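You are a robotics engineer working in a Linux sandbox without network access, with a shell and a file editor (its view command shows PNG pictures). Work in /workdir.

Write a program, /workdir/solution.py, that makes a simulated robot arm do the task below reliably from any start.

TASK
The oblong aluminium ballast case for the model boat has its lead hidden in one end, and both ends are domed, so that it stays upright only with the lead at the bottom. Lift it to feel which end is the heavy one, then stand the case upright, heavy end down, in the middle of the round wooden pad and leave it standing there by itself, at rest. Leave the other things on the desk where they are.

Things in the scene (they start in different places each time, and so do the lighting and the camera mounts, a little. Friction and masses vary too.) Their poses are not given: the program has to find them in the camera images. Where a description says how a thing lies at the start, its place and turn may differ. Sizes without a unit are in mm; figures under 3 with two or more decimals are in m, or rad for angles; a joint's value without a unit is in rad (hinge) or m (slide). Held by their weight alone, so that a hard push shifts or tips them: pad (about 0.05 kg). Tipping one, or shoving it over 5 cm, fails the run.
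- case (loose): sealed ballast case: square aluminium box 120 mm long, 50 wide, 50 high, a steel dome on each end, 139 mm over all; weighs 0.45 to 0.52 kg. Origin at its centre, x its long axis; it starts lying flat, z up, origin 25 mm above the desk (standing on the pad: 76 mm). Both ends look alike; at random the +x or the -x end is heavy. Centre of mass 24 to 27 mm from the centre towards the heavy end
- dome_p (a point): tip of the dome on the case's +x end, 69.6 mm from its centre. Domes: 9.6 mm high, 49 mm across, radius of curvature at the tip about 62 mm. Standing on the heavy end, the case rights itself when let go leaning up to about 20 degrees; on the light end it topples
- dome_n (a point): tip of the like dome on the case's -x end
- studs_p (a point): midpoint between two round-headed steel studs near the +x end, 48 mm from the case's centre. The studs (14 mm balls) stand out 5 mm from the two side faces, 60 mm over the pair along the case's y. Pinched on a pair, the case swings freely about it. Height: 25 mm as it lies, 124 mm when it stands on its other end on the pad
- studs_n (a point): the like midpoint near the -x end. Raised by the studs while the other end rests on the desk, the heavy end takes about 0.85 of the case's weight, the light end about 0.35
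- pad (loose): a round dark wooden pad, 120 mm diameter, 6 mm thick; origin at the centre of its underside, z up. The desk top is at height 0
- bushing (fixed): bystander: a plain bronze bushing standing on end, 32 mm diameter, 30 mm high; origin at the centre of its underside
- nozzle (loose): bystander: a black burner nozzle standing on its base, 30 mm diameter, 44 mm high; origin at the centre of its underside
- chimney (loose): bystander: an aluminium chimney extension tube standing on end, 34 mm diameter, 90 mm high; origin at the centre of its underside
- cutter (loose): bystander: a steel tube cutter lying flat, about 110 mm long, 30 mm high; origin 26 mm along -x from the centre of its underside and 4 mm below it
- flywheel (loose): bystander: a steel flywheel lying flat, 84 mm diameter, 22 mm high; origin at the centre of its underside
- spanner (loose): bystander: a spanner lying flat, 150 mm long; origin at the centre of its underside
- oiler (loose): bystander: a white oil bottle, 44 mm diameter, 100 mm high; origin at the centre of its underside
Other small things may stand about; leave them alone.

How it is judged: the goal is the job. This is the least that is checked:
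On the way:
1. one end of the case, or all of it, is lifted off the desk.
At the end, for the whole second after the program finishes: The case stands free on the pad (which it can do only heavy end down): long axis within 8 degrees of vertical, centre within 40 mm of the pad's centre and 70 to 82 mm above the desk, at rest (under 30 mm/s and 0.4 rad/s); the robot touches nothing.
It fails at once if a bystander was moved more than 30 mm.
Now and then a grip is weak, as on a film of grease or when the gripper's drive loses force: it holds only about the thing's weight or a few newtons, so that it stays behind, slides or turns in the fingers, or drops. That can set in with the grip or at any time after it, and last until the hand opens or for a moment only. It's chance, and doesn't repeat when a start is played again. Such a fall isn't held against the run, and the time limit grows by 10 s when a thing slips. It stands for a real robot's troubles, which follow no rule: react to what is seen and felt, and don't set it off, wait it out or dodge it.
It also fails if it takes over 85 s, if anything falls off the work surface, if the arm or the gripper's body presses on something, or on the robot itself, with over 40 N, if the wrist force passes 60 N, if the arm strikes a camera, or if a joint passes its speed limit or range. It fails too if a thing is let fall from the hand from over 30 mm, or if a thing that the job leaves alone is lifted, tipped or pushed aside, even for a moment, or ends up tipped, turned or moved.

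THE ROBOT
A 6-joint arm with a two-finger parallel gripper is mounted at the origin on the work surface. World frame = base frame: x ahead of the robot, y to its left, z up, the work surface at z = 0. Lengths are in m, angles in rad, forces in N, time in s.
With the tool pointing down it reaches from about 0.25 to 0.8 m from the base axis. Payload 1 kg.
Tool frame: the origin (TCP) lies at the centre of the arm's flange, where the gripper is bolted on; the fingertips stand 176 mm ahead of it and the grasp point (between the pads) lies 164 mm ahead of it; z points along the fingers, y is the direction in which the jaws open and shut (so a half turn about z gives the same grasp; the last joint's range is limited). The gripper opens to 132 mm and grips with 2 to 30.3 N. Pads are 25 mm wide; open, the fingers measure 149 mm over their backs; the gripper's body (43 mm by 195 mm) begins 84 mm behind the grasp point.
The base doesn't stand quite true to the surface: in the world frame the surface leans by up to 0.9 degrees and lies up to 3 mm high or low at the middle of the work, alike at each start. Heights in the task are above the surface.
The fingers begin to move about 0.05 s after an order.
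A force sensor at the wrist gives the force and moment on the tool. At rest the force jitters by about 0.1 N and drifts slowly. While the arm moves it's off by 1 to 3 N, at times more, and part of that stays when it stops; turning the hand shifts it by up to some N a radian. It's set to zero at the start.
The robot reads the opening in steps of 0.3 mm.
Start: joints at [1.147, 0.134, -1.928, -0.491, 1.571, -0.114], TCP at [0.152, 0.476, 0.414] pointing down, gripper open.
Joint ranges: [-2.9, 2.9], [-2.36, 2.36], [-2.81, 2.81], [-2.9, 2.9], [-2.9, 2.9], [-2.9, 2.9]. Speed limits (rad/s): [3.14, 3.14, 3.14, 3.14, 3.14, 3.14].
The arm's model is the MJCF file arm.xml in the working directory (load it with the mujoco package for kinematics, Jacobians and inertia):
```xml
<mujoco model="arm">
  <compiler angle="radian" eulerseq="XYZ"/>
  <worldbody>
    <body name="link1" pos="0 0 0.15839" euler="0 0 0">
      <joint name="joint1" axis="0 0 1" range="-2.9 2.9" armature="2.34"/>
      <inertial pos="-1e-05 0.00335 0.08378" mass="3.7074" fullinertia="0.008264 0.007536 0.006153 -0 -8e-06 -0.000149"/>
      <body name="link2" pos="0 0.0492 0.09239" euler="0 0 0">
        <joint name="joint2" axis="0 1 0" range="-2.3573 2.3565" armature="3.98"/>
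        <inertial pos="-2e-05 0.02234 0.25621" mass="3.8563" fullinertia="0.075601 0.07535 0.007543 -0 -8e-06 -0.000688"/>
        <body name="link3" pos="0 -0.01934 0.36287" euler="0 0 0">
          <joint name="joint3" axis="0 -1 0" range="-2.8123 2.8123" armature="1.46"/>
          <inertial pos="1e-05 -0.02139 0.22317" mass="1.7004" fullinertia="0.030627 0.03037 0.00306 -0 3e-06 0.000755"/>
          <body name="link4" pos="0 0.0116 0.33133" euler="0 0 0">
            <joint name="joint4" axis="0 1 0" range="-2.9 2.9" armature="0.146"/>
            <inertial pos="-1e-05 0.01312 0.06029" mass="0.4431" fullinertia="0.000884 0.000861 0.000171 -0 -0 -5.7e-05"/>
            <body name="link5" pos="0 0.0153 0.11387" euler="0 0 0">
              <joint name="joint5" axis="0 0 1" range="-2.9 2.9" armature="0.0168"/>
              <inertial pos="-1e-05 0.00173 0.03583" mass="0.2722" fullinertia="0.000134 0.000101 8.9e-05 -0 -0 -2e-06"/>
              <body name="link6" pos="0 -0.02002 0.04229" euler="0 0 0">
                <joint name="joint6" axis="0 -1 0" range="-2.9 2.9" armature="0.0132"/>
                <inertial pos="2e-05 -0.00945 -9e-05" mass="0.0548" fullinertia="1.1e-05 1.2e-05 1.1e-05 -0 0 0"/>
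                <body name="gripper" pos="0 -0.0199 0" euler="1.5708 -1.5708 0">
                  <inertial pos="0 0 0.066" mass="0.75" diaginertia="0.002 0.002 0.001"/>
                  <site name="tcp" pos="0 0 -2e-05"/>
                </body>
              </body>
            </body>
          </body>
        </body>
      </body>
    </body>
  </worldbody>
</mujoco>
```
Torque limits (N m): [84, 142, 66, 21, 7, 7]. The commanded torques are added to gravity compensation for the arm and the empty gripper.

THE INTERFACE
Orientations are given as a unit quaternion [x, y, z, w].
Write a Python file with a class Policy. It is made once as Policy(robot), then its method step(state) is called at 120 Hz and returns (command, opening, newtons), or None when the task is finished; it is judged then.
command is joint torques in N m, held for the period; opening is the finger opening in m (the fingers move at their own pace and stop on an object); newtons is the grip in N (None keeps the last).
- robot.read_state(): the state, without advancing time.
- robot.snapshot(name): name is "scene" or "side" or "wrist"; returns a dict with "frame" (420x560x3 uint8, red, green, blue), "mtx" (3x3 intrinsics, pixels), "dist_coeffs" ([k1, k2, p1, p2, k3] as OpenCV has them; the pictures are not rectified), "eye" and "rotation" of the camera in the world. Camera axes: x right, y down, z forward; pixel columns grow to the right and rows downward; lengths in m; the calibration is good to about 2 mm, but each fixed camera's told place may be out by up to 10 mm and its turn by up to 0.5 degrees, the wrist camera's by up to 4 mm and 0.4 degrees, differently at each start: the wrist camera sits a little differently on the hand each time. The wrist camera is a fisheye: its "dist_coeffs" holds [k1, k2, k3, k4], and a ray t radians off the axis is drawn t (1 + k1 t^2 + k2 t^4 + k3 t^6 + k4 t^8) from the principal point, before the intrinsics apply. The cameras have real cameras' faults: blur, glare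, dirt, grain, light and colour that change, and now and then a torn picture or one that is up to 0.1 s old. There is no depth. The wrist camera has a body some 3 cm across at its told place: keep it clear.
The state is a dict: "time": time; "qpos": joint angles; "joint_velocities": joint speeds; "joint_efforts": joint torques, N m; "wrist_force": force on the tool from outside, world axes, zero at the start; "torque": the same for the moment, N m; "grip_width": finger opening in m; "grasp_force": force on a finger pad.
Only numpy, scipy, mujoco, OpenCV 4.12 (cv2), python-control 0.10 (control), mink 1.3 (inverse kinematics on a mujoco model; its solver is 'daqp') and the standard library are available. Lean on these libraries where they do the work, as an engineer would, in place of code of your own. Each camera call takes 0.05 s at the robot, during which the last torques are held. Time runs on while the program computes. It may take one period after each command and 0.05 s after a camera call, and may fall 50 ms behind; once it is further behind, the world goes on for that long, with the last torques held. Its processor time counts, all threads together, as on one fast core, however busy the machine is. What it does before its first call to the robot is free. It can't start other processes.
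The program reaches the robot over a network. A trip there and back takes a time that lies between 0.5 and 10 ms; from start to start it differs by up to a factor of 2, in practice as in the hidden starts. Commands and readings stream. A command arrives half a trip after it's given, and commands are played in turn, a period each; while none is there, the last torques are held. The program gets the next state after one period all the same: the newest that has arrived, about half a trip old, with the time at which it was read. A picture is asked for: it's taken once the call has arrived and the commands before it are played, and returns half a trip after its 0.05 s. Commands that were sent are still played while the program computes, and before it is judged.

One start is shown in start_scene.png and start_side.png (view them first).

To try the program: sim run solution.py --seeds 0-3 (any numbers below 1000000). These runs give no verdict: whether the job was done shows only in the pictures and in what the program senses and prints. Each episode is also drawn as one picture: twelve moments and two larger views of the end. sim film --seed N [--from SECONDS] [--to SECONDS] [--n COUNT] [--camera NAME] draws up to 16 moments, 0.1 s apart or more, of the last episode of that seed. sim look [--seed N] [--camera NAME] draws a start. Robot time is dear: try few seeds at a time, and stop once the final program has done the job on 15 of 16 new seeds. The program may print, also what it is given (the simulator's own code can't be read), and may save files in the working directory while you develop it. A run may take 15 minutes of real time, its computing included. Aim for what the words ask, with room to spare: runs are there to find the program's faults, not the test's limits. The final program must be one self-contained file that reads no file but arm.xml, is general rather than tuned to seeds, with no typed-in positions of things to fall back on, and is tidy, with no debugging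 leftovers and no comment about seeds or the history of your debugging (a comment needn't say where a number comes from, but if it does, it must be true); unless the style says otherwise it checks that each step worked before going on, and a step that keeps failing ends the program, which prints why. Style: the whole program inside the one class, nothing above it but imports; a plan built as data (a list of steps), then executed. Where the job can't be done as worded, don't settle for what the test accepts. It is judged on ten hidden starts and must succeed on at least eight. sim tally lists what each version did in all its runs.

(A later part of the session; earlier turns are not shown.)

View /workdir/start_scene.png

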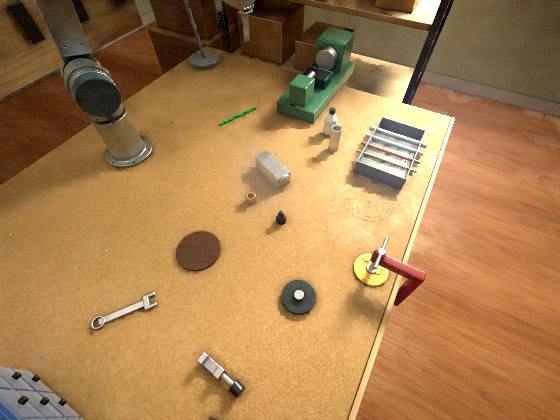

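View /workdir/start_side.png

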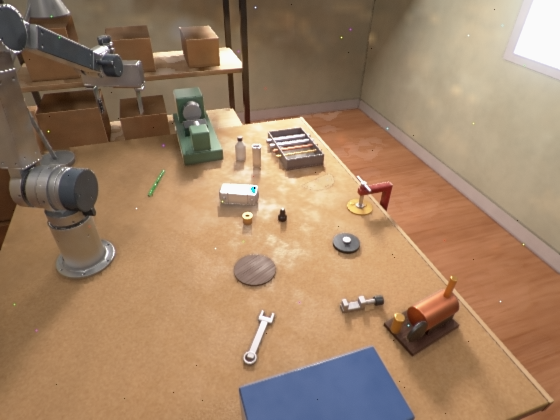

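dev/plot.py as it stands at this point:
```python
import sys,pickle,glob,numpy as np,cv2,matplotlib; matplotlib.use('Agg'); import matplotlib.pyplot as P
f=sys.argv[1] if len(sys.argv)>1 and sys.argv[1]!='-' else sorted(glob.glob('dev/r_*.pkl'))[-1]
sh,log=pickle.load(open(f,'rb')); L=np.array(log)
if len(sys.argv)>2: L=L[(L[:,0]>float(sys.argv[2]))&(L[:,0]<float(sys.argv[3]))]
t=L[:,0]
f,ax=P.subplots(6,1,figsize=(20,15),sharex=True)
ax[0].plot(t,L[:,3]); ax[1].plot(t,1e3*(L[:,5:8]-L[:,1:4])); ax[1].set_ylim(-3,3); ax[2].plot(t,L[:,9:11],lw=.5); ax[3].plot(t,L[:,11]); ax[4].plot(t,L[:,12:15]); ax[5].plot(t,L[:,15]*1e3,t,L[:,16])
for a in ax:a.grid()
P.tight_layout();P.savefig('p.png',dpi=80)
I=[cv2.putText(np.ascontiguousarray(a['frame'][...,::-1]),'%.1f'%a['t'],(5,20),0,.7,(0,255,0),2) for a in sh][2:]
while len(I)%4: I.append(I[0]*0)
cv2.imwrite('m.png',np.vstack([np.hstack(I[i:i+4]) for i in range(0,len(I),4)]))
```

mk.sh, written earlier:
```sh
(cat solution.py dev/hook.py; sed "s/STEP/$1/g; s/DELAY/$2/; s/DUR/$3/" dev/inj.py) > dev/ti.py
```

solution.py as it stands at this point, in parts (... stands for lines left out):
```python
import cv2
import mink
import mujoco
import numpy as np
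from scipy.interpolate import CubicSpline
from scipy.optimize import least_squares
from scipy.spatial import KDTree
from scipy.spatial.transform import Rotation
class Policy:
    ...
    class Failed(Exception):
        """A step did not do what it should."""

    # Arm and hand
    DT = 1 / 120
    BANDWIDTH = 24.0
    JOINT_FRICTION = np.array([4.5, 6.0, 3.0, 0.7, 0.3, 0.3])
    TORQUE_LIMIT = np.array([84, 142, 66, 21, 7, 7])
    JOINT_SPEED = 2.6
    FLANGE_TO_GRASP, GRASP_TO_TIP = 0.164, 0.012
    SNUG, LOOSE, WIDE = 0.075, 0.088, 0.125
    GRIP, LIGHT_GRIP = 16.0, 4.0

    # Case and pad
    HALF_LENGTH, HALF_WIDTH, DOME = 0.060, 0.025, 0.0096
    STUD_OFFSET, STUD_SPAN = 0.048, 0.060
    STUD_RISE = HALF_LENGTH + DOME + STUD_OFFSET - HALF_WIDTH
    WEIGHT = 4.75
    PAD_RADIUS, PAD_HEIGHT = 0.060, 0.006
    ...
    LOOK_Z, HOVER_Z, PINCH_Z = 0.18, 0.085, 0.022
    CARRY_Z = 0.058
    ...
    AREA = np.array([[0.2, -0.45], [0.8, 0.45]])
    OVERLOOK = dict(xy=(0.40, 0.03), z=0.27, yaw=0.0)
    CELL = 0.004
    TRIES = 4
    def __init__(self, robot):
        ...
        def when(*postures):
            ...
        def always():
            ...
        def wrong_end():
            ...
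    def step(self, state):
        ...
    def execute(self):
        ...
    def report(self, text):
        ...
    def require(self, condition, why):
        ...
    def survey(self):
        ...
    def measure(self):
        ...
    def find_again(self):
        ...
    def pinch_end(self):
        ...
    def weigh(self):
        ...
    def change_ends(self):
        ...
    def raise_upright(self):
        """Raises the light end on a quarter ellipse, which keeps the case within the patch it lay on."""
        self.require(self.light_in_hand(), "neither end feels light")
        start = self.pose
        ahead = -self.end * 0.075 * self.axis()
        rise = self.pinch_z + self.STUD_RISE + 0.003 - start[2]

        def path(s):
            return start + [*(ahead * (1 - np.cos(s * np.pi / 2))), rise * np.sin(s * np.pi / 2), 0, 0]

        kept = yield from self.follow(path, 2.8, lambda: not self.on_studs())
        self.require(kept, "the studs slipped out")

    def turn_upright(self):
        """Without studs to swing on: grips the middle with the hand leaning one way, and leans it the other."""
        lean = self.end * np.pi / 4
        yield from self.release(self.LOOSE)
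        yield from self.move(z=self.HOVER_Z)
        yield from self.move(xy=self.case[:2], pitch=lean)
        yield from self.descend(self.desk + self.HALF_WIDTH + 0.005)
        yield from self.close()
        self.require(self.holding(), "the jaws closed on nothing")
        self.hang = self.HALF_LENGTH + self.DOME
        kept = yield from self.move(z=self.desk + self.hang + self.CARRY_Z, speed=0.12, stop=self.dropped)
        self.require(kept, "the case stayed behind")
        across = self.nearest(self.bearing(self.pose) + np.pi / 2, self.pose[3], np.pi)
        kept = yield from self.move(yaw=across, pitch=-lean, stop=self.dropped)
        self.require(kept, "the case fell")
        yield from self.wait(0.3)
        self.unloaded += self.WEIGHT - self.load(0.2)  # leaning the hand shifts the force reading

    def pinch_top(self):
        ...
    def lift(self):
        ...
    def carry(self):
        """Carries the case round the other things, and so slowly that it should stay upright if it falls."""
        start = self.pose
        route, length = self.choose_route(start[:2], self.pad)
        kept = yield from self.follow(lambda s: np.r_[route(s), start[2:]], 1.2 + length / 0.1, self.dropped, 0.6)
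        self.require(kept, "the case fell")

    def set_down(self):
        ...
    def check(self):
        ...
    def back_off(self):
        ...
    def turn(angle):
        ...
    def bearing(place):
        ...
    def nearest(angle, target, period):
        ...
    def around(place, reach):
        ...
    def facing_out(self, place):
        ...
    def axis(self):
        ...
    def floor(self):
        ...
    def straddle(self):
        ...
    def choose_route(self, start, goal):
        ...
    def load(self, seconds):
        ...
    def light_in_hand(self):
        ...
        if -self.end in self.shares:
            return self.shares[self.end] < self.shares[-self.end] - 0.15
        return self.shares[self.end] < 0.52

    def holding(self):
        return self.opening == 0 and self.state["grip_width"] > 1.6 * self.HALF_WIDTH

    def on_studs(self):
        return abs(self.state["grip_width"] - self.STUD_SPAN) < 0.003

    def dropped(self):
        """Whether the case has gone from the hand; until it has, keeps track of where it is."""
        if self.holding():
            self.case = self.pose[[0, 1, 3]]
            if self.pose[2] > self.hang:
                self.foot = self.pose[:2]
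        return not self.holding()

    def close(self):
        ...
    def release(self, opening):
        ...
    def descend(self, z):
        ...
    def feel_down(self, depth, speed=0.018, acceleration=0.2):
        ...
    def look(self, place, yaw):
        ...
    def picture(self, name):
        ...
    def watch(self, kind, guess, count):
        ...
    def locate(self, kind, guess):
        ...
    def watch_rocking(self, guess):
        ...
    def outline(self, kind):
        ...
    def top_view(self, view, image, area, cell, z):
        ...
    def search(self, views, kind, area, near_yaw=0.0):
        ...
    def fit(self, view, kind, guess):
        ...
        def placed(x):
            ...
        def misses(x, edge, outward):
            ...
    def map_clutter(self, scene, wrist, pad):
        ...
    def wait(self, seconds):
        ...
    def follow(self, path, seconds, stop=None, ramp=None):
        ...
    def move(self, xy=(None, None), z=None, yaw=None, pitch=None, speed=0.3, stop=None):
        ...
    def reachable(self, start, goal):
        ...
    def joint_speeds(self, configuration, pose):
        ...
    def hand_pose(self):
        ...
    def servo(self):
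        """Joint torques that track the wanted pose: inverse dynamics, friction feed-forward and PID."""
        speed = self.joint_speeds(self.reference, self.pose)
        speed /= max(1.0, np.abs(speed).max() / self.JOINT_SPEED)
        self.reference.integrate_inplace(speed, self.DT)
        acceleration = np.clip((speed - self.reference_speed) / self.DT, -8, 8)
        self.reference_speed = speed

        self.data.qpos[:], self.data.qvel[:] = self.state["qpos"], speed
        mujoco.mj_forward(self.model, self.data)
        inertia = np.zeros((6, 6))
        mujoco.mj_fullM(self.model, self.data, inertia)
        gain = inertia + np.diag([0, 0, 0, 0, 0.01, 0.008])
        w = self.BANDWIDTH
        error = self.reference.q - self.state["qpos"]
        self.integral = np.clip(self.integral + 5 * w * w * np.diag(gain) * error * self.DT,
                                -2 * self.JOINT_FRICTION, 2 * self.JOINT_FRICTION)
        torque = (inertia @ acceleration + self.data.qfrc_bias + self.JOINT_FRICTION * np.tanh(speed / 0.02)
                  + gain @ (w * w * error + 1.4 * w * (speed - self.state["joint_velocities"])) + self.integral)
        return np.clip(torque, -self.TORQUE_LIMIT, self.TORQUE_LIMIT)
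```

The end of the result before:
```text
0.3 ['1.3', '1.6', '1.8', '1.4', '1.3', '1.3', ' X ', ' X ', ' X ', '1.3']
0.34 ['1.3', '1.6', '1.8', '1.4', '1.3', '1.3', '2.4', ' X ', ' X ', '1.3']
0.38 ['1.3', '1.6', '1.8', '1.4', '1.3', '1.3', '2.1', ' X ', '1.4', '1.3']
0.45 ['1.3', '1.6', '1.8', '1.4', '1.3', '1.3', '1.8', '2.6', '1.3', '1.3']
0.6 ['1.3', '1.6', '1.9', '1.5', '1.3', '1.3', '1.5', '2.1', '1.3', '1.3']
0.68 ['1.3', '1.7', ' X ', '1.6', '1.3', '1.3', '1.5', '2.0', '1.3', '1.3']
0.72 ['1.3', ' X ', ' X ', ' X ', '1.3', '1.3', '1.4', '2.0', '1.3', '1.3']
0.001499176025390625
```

```bash
cd /workdir && python - <<'EOF'
s=open('solution.py').read()
def rep(a,b):
    global s
    assert s.count(a)==1,(a,s.count(a)); s=s.replace(a,b)
rep("speed=0.12, stop=self.dropped)","speed=0.12, stop=self.empty)")
rep("pitch=-lean, stop=self.dropped)","pitch=-lean, stop=self.empty)")
rep('''        """Whether the case has gone from the hand; until it has, keeps track of where it is."""
        if self.holding():
            self.case = self.pose[[0, 1, 3]]
            if self.pose[2] > self.hang:
                self.foot = self.pose[:2]
        return not self.holding()
''','''        """Whether the upright case has gone from the hand; until it has, keeps track of where it is."""
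        if self.holding():
            self.case, self.foot = self.pose[[0, 1, 3]], self.pose[:2]
        return self.empty()
''')
rep("    def on_studs(self):","    def empty(self):\n        return not self.holding()\n\n    def on_studs(self):")
open('solution.py','w').write(s)
EOF
sh dev/mk.sh carry 1.1 0.2; sed -i 's|1.2 + length / 0.1,|1.2 + length / (0.1 if self.mishaps else 0.3),|' dev/ti.py; sim run dev/ti.py --seeds 5,8;  sh dev/mk.sh carry 2.0 0.2; sim run dev/ti.py --seeds 9-10
```

```text
seed 5: ran (56.1 s)
  peaks (forces smoothed over 0.04 s; joint_speed as a share of its limit): {'wrist_N': 6.49, 'joint_speed': 0.71}
  printed:
     16.5 s: this end takes 0.37 of the weight
    INJECT at 21.9 [0.528 0.087 0.175 0.725 0.   ]
     22.3 s: step 'carry' failed: the case fell
     24.5 s: the case is lying at [ 0.597 -0.023]
     31.9 s: the case has rolled onto its studs
     53.5 s: the top is 10.1 mm off the pad's middle and sways by 3.8 mm
     54.8 s: the top is 10.0 mm off the pad's middle and sways by 2.8 mm
     54.8 s: done
    saved dev/r_1799215637_31080.pkl
seed 8: ran (53.33 s)
  peaks (forces smoothed over 0.04 s; joint_speed as a share of its limit): {'wrist_N': 7.69, 'joint_speed': 0.7}
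  printed:
     15.3 s: this end takes 0.83 of the weight
     21.3 s: this end takes 0.38 of the weight
    INJECT at 26.65 [ 0.503 -0.061  0.177  0.935  0.   ]
     27.0 s: step 'carry' failed: the case fell
     29.2 s: the case is lying at [0.571 0.036]
     37.1 s: this end takes 0.40 of the weight
     52.0 s: the top is 1.5 mm off the pad's middle and sways by 0.9 mm
     52.0 s: done
    saved dev/r_1799215637_31078.pkl
seed 5 drawn, picture: /workdir/pics/film_21_5.png
seed 8 drawn, picture: /workdir/pics/film_21_8.png
2 run
seed 9: ran (47.06 s)
  peaks (forces smoothed over 0.04 s; joint_speed as a share of its limit): {'wrist_N': 9.17, 'joint_speed': 0.69}
  printed:
     16.4 s: this end takes 0.37 of the weight
    INJECT at 22.7333 [ 0.448  0.081  0.174 -1.031 -0.   ]
     23.1 s: step 'carry' failed: the case fell
     25.3 s: the case is standing at [0.443 0.064]
     45.8 s: the top is 4.2 mm off the pad's middle and sways by 2.8 mm
     45.8 s: done
    saved dev/r_1799215730_2934.pkl
seed 10: ran (50.16 s)
  peaks (forces smoothed over 0.04 s; joint_speed as a share of its limit): {'wrist_N': 6.49, 'joint_speed': 0.76}
  printed:
     15.9 s: this end takes 0.85 of the weight
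     21.9 s: this end takes 0.38 of the weight
    INJECT at 28.1583 [ 0.549 -0.015  0.176 -0.265 -0.   ]
     28.6 s: step 'carry' failed: the case fell
     30.7 s: the case is standing at [ 0.547 -0.   ]
     47.5 s: the top is 5.3 mm off the pad's middle and sways by 3.2 mm
     48.9 s: the top is 5.6 mm off the pad's middle and sways by 2.1 mm
     48.9 s: done
    saved dev/r_1799215740_2935.pkl
seed 9 drawn, picture: /workdir/pics/film_23_9.png
seed 10 drawn, picture: /workdir/pics/film_23_10.png
2 run
```

```bash
cd /workdir && sim film --seed 5 --from 31 --to 52 --n 16 --camera side; python dev/plot.py dev/r_*_31080.pkl 28 54
```

View /workdir/pics/film_21_5.png

View /workdir/p.png

```text
picture: /workdir/pics/part_4_5.png
```

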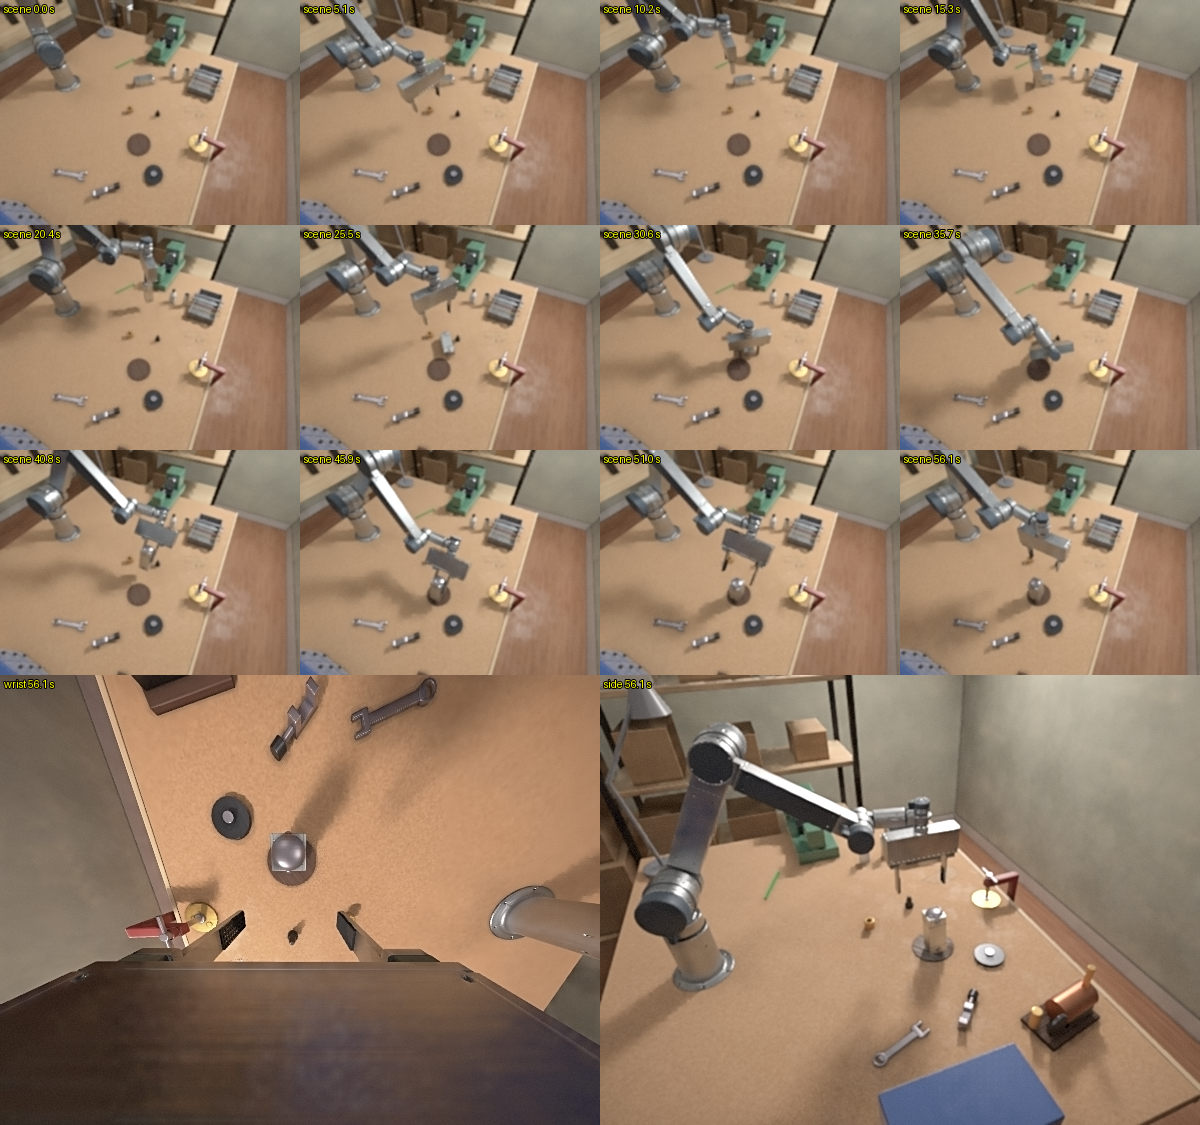

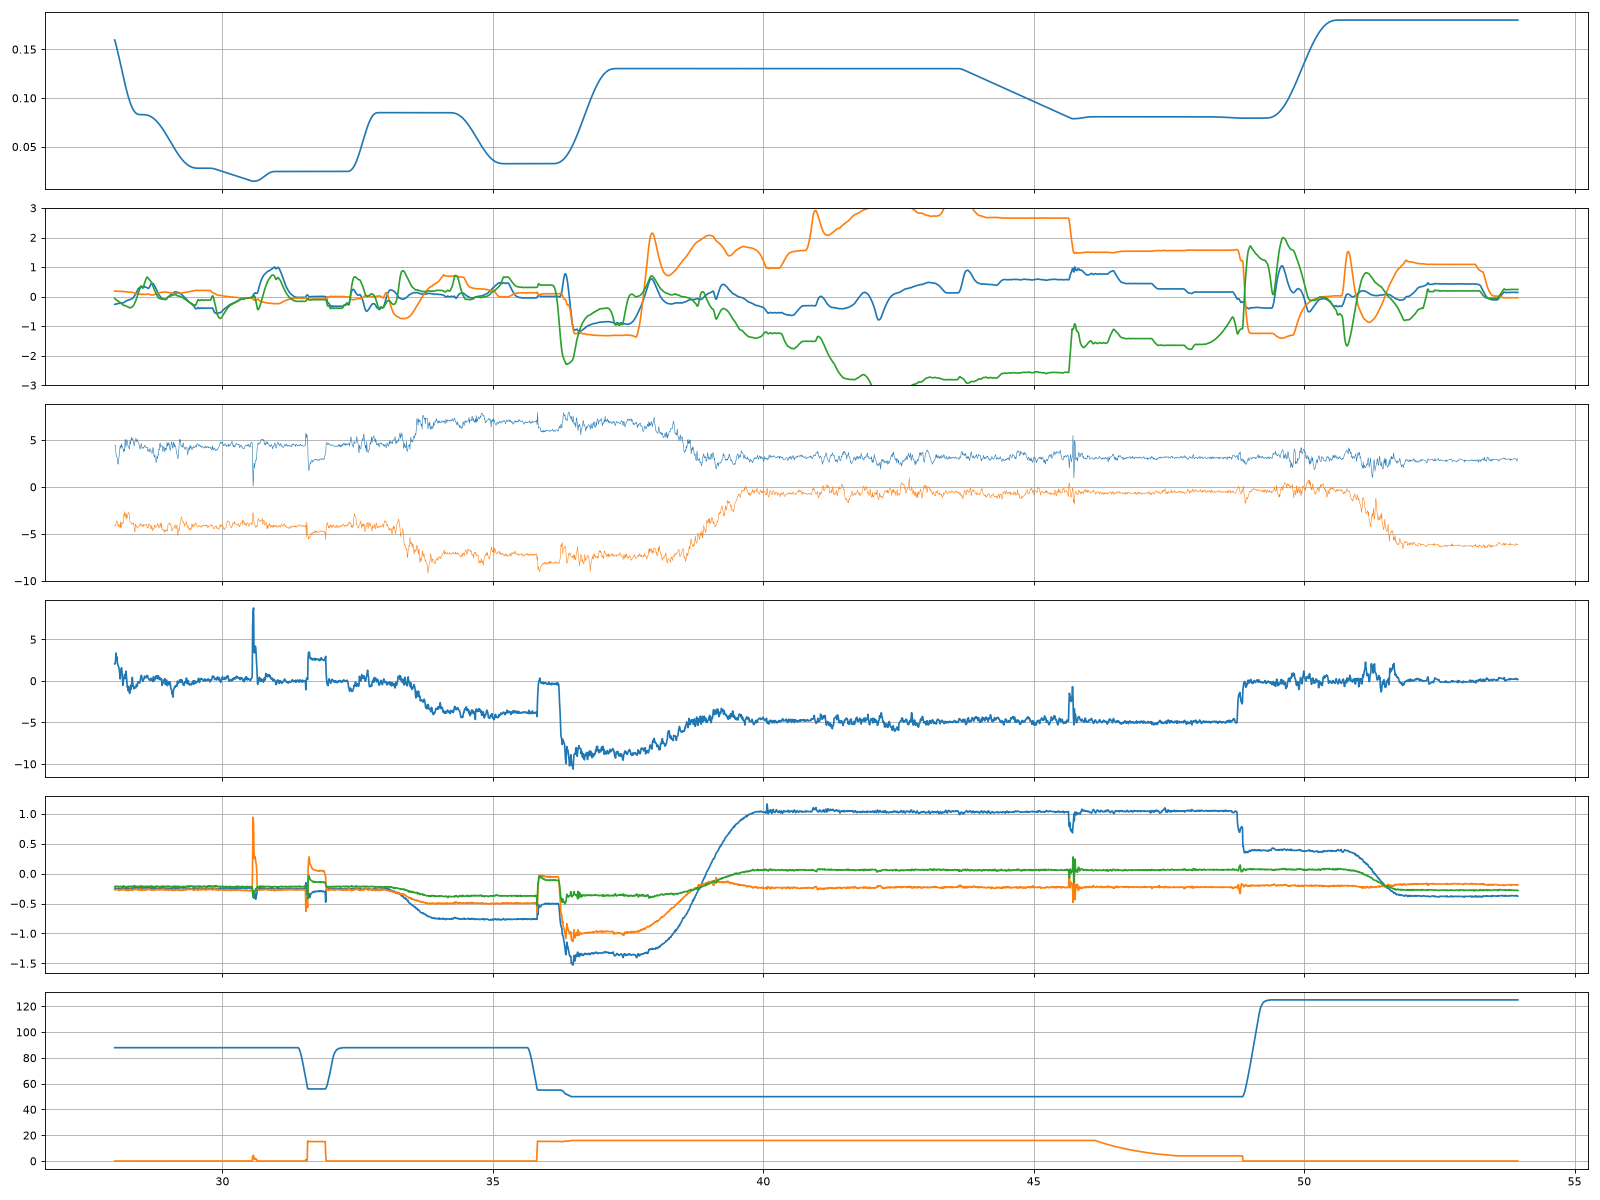

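```bash
cd /workdir && python - <<'EOF'
s=open('solution.py').read()
def rep(a,b):
    global s
    assert s.count(a)==1,(a,s.count(a)); s=s.replace(a,b)
rep("    TORQUE_LIMIT =","    INTEGRAL_LIMIT = np.array([9.0, 12.0, 6.0, 2.0, 1.2, 0.6])\n    TORQUE_LIMIT =")
rep("-2 * self.JOINT_FRICTION, 2 * self.JOINT_FRICTION)","-self.INTEGRAL_LIMIT, self.INTEGRAL_LIMIT)")
rep('''        kept = yield from self.follow(path, 2.8, lambda: not self.on_studs())
        self.require(kept, "the studs slipped out")
''','''        kept = yield from self.follow(path, 2.8, lambda: not self.on_studs())
        if not kept:  # if the jaws have caught the box, lay it down again the way it came
            reached = np.arcsin(min((self.pose[2] - start[2]) / rise, 1.0)) * 2 / np.pi
            yield from self.wait(0.3)
            yield from self.follow(lambda s: path(reached * (1 - s)), 0.5 + 2 * reached,
                                   lambda: self.empty() or self.load(0.04) < -8)
        self.require(kept, "the studs slipped out")
''')
open('solution.py','w').write(s)
EOF
sh dev/mk.sh raise_upright 1.1 0.2; sim run dev/ti.py --seeds 11; sh dev/mk.sh raise_upright 1.2 0.04; sim run dev/ti.py --seeds 12;  sh dev/mk.sh lift 0.1 0.7; sim run dev/ti.py --seeds 13; sh dev/mk.sh set_down 0.8 0.2; sim run dev/ti.py --seeds 14
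```

```text
seed 11: ran (50.95 s)
  peaks (forces smoothed over 0.04 s; joint_speed as a share of its limit): {'wrist_N': 8.05, 'joint_speed': 0.68}
  printed:
     16.9 s: this end takes 0.38 of the weight
    INJECT at 17.9667 [ 0.432 -0.274  0.077 -0.246 -0.   ]
     18.4 s: step 'raise' failed: the studs slipped out
     21.1 s: the case is lying at [ 0.446 -0.279]
     27.4 s: this end takes 0.35 of the weight
     48.3 s: the top is 5.4 mm off the pad's middle and sways by 3.5 mm
     49.6 s: the top is 5.9 mm off the pad's middle and sways by 2.3 mm
     49.6 s: done
    saved dev/r_1799215883_8473.pkl
seed 11 drawn, picture: /workdir/pics/film_24_11.png
1 run
seed 12: ran (42.28 s)
  peaks (forces smoothed over 0.04 s; joint_speed as a share of its limit): {'wrist_N': 12.63, 'joint_speed': 0.67}
  printed:
     16.6 s: this end takes 0.88 of the weight
     22.6 s: this end takes 0.35 of the weight
    INJECT at 23.775 [ 0.629  0.259  0.08  -0.124  0.   ]
     41.0 s: the top is 12.1 mm off the pad's middle and sways by 1.0 mm
     41.0 s: done
    saved dev/r_1799215965_10737.pkl
seed 12 drawn, picture: /workdir/pics/film_25_12.png
1 run
seed 13: ran (42.44 s)
  peaks (forces smoothed over 0.04 s; joint_speed as a share of its limit): {'wrist_N': 6.87, 'joint_speed': 0.7}
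  printed:
     15.1 s: this end takes 0.42 of the weight
    INJECT at 17.975 [ 0.501  0.089  0.12  -1.291  0.   ]
     19.2 s: step 'lift' failed: the case stayed behind
     21.4 s: the case is standing at [0.501 0.081]
     39.9 s: the top is 6.4 mm off the pad's middle and sways by 3.0 mm
     41.1 s: the top is 6.7 mm off the pad's middle and sways by 2.5 mm
     41.1 s: done
    saved dev/r_1799216050_12383.pkl
seed 13 drawn, picture: /workdir/pics/film_26_13.png
1 run
seed 14: ran (40.05 s)
  peaks (forces smoothed over 0.04 s; joint_speed as a share of its limit): {'wrist_N': 5.65, 'joint_speed': 0.82}
  printed:
     16.4 s: this end takes 0.89 of the weight
     22.4 s: this end takes 0.31 of the weight
    INJECT at 31.975 [ 0.541 -0.21   0.16   0.407 -0.   ]
     32.5 s: step 'set down' failed: the case fell
     34.8 s: the case is standing at [ 0.533 -0.21 ]
     38.8 s: the top is 8.0 mm off the pad's middle and sways by 0.8 mm
     38.8 s: done
    saved dev/r_1799216132_15020.pkl
seed 14 drawn, picture: /workdir/pics/film_27_14.png
1 run
```

```bash
cd /workdir && python - <<'EOF'
s=open('solution.py').read()
def rep(a,b):
    global s
    assert s.count(a)==1,(a,s.count(a)); s=s.replace(a,b)
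rep('''        kept = yield from self.follow(lambda s: np.r_[route(s), start[2:]], 1.2 + length / 0.1, self.dropped, 0.6)
''','''        twist = start[3] - self.bearing(self.pad)
        unwind = np.clip(twist, -2.4, 2.4) - twist  # keeps the last joint within its range

        def path(s):
            return np.r_[route(s), start[2], start[3] + s * unwind, start[4]]

        kept = yield from self.follow(path, 1.2 + length / 0.1, self.dropped, ramp=0.6)
''')
open('solution.py','w').write(s)
EOF
sim run solution.py --seeds 100-107
cat > dev/ends.py <<'EOF'
import sys,glob,cv2,numpy as np,os
I=[]
for s in range(int(sys.argv[1]),int(sys.argv[2])+1):
    im=cv2.imread(max(glob.glob(f'pics/film_*_{s}.png'),key=os.path.getmtime))
    a=cv2.resize(im[0:225,0:300],(400,300)); b=cv2.resize(im[450:675,900:1200],(400,300)); c=im[750:1050,720:1120]
    I.append(cv2.putText(np.vstack([a,b,c]),str(s),(330,25),0,.8,(0,255,0),2))
cv2.imwrite('m.png',np.vstack([np.hstack(I[i:i+4]) for i in range(0,len(I),4)]))
EOF
python dev/ends.py 100 107
```

View /workdir/m.png

```text
seed 100: ran (44.03 s)
  peaks (forces smoothed over 0.04 s; joint_speed as a share of its limit): {'wrist_N': 7.1, 'joint_speed': 0.68}
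  printed:
     16.2 s: this end takes 0.85 of the weight
     22.2 s: this end takes 0.39 of the weight
     42.7 s: the top is 4.4 mm off the pad's middle and sways by 2.0 mm
     42.7 s: done
seed 101: ran (41.06 s)
  peaks (forces smoothed over 0.04 s; joint_speed as a share of its limit): {'wrist_N': 9.29, 'joint_speed': 0.7}
  printed:
     17.9 s: this end takes 0.40 of the weight
     39.8 s: the top is 4.6 mm off the pad's middle and sways by 1.9 mm
     39.8 s: done
seed 102: ran (39.98 s)
  peaks (forces smoothed over 0.04 s; joint_speed as a share of its limit): {'wrist_N': 8.71, 'joint_speed': 0.73}
  printed:
     15.5 s: this end takes 0.86 of the weight
     21.4 s: this end takes 0.37 of the weight
     38.7 s: the top is 5.4 mm off the pad's middle and sways by 2.7 mm
     38.7 s: done
seed 103: ran (45.5 s)
  peaks (forces smoothed over 0.04 s; joint_speed as a share of its limit): {'wrist_N': 27.32, 'joint_speed': 0.69}
  printed:
     18.8 s: this end takes 0.75 of the weight
     24.8 s: this end takes 0.40 of the weight
     44.2 s: the top is 2.7 mm off the pad's middle and sways by 2.1 mm
     44.2 s: done
seed 104: ran (60.49 s)
  peaks (forces smoothed over 0.04 s; joint_speed as a share of its limit): {'wrist_N': 30.07, 'joint_speed': 0.77}
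  printed:
     15.7 s: this end takes 0.41 of the weight
     32.6 s: step 'check' failed: the 'standing' outline does not fit the pictures
     33.5 s: step 'find again' failed: the case is not to be seen
     34.3 s: the case is lying at [0.358 0.364]
     40.2 s: step 'pinch an end' failed: the fingers met something on the way down
     42.8 s: the case is lying at [0.353 0.378]
     46.0 s: step 'pinch an end' failed: the fingers met something on the way down
     48.7 s: the case is lying at [0.353 0.378]
     51.9 s: step 'pinch an end' failed: the fingers met something on the way down
     54.6 s: the case is lying at [0.353 0.378]
     57.8 s: step 'pinch an end' failed: the fingers met something on the way down
     59.2 s: giving up: step 'pinch an end' failed 4 times
seed 105: ran (41.67 s)
  peaks (forces smoothed over 0.04 s; joint_speed as a share of its limit): {'wrist_N': 6.2, 'joint_speed': 0.7}
  printed:
     15.7 s: this end takes 0.84 of the weight
     21.7 s: this end takes 0.36 of the weight
     39.1 s: the top is 4.9 mm off the pad's middle and sways by 3.2 mm
     40.4 s: the top is 5.3 mm off the pad's middle and sways by 2.4 mm
     40.4 s: done
seed 106: ran (43.88 s)
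  peaks (forces smoothed over 0.04 s; joint_speed as a share of its limit): {'wrist_N': 6.43, 'joint_speed': 0.69}
  printed:
     16.6 s: this end takes 0.81 of the weight
     22.6 s: this end takes 0.33 of the weight
     42.6 s: the top is 4.4 mm off the pad's middle and sways by 2.1 mm
     42.6 s: done
seed 107: ran (41.9 s)
  peaks (forces smoothed over 0.04 s; joint_speed as a share of its limit): {'wrist_N': 6.72, 'joint_speed': 0.69}
  printed:
     15.9 s: this end takes 0.88 of the weight
     21.9 s: this end takes 0.33 of the weight
     40.6 s: the top is 4.3 mm off the pad's middle and sways by 0.6 mm
     40.6 s: done
seed 100 drawn, picture: /workdir/pics/film_35_100.png
seed 101 drawn, picture: /workdir/pics/film_35_101.png
seed 102 drawn, picture: /workdir/pics/film_35_102.png
seed 103 drawn, picture: /workdir/pics/film_35_103.png
seed 104 drawn, picture: /workdir/pics/film_35_104.png
seed 105 drawn, picture: /workdir/pics/film_35_105.png
seed 106 drawn, picture: /workdir/pics/film_35_106.png
seed 107 drawn, picture: /workdir/pics/film_35_107.png
8 run
```

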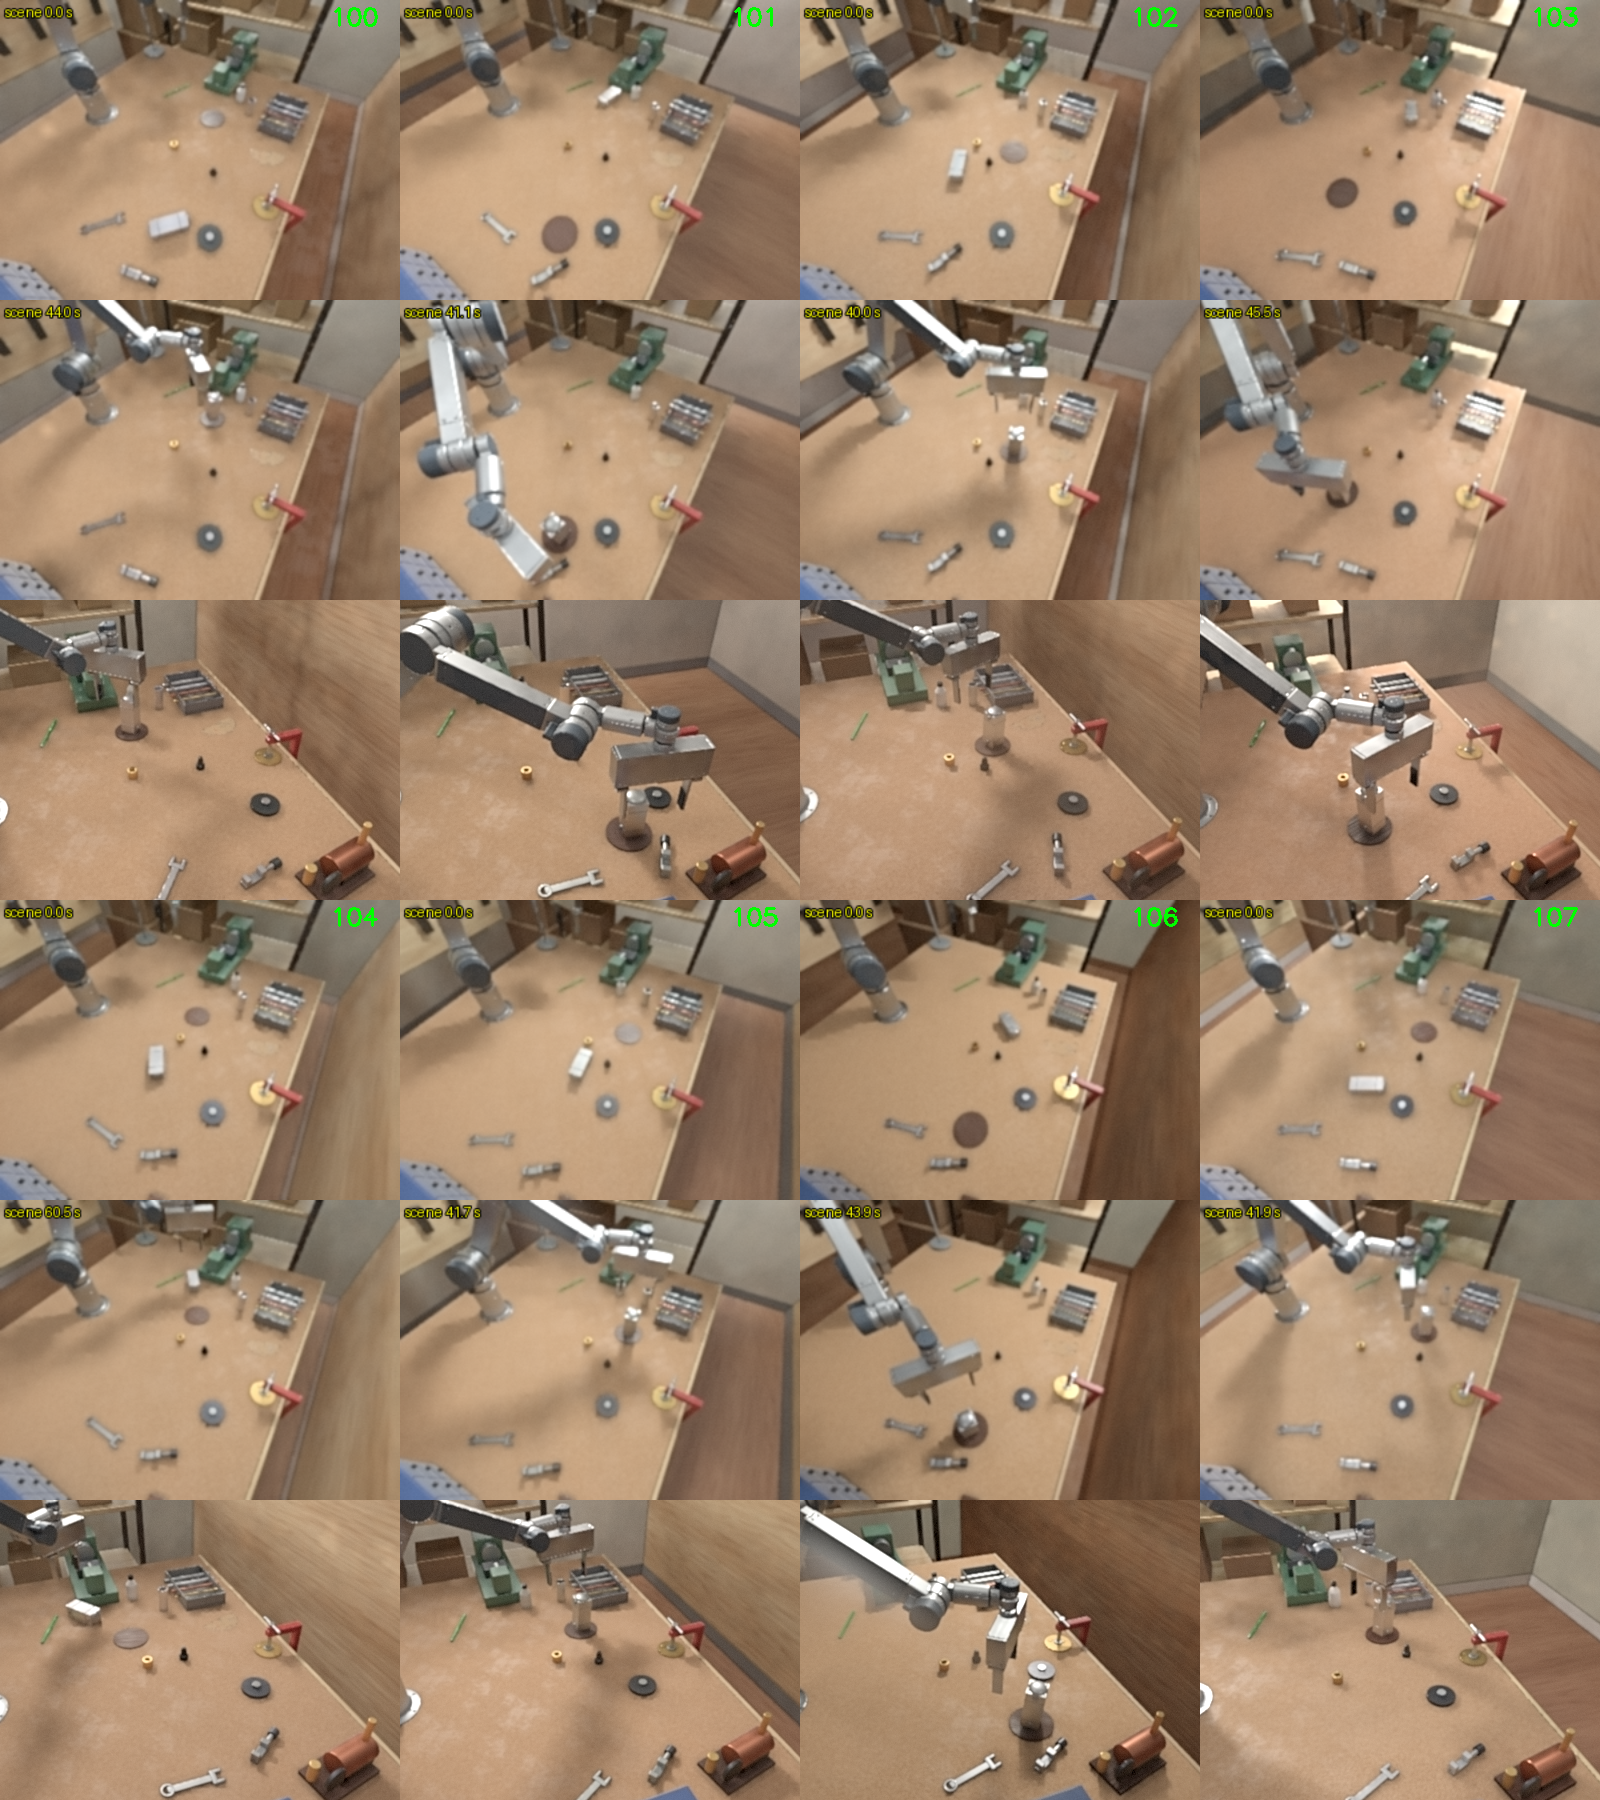

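```bash
cd /workdir && sim film --seed 104 --from 16 --to 32 --n 16 --camera wrist; sim film --seed 103 --from 9 --to 28 --n 16 --camera side;  sim film --seed 103 --from 9 --to 28 --n 16 --camera wrist
```

View /workdir/pics/part_5_104.png

View /workdir/pics/part_7_103.png

```text
picture: /workdir/pics/part_5_104.png
picture: /workdir/pics/part_6_103.png
picture: /workdir/pics/part_7_103.png
```

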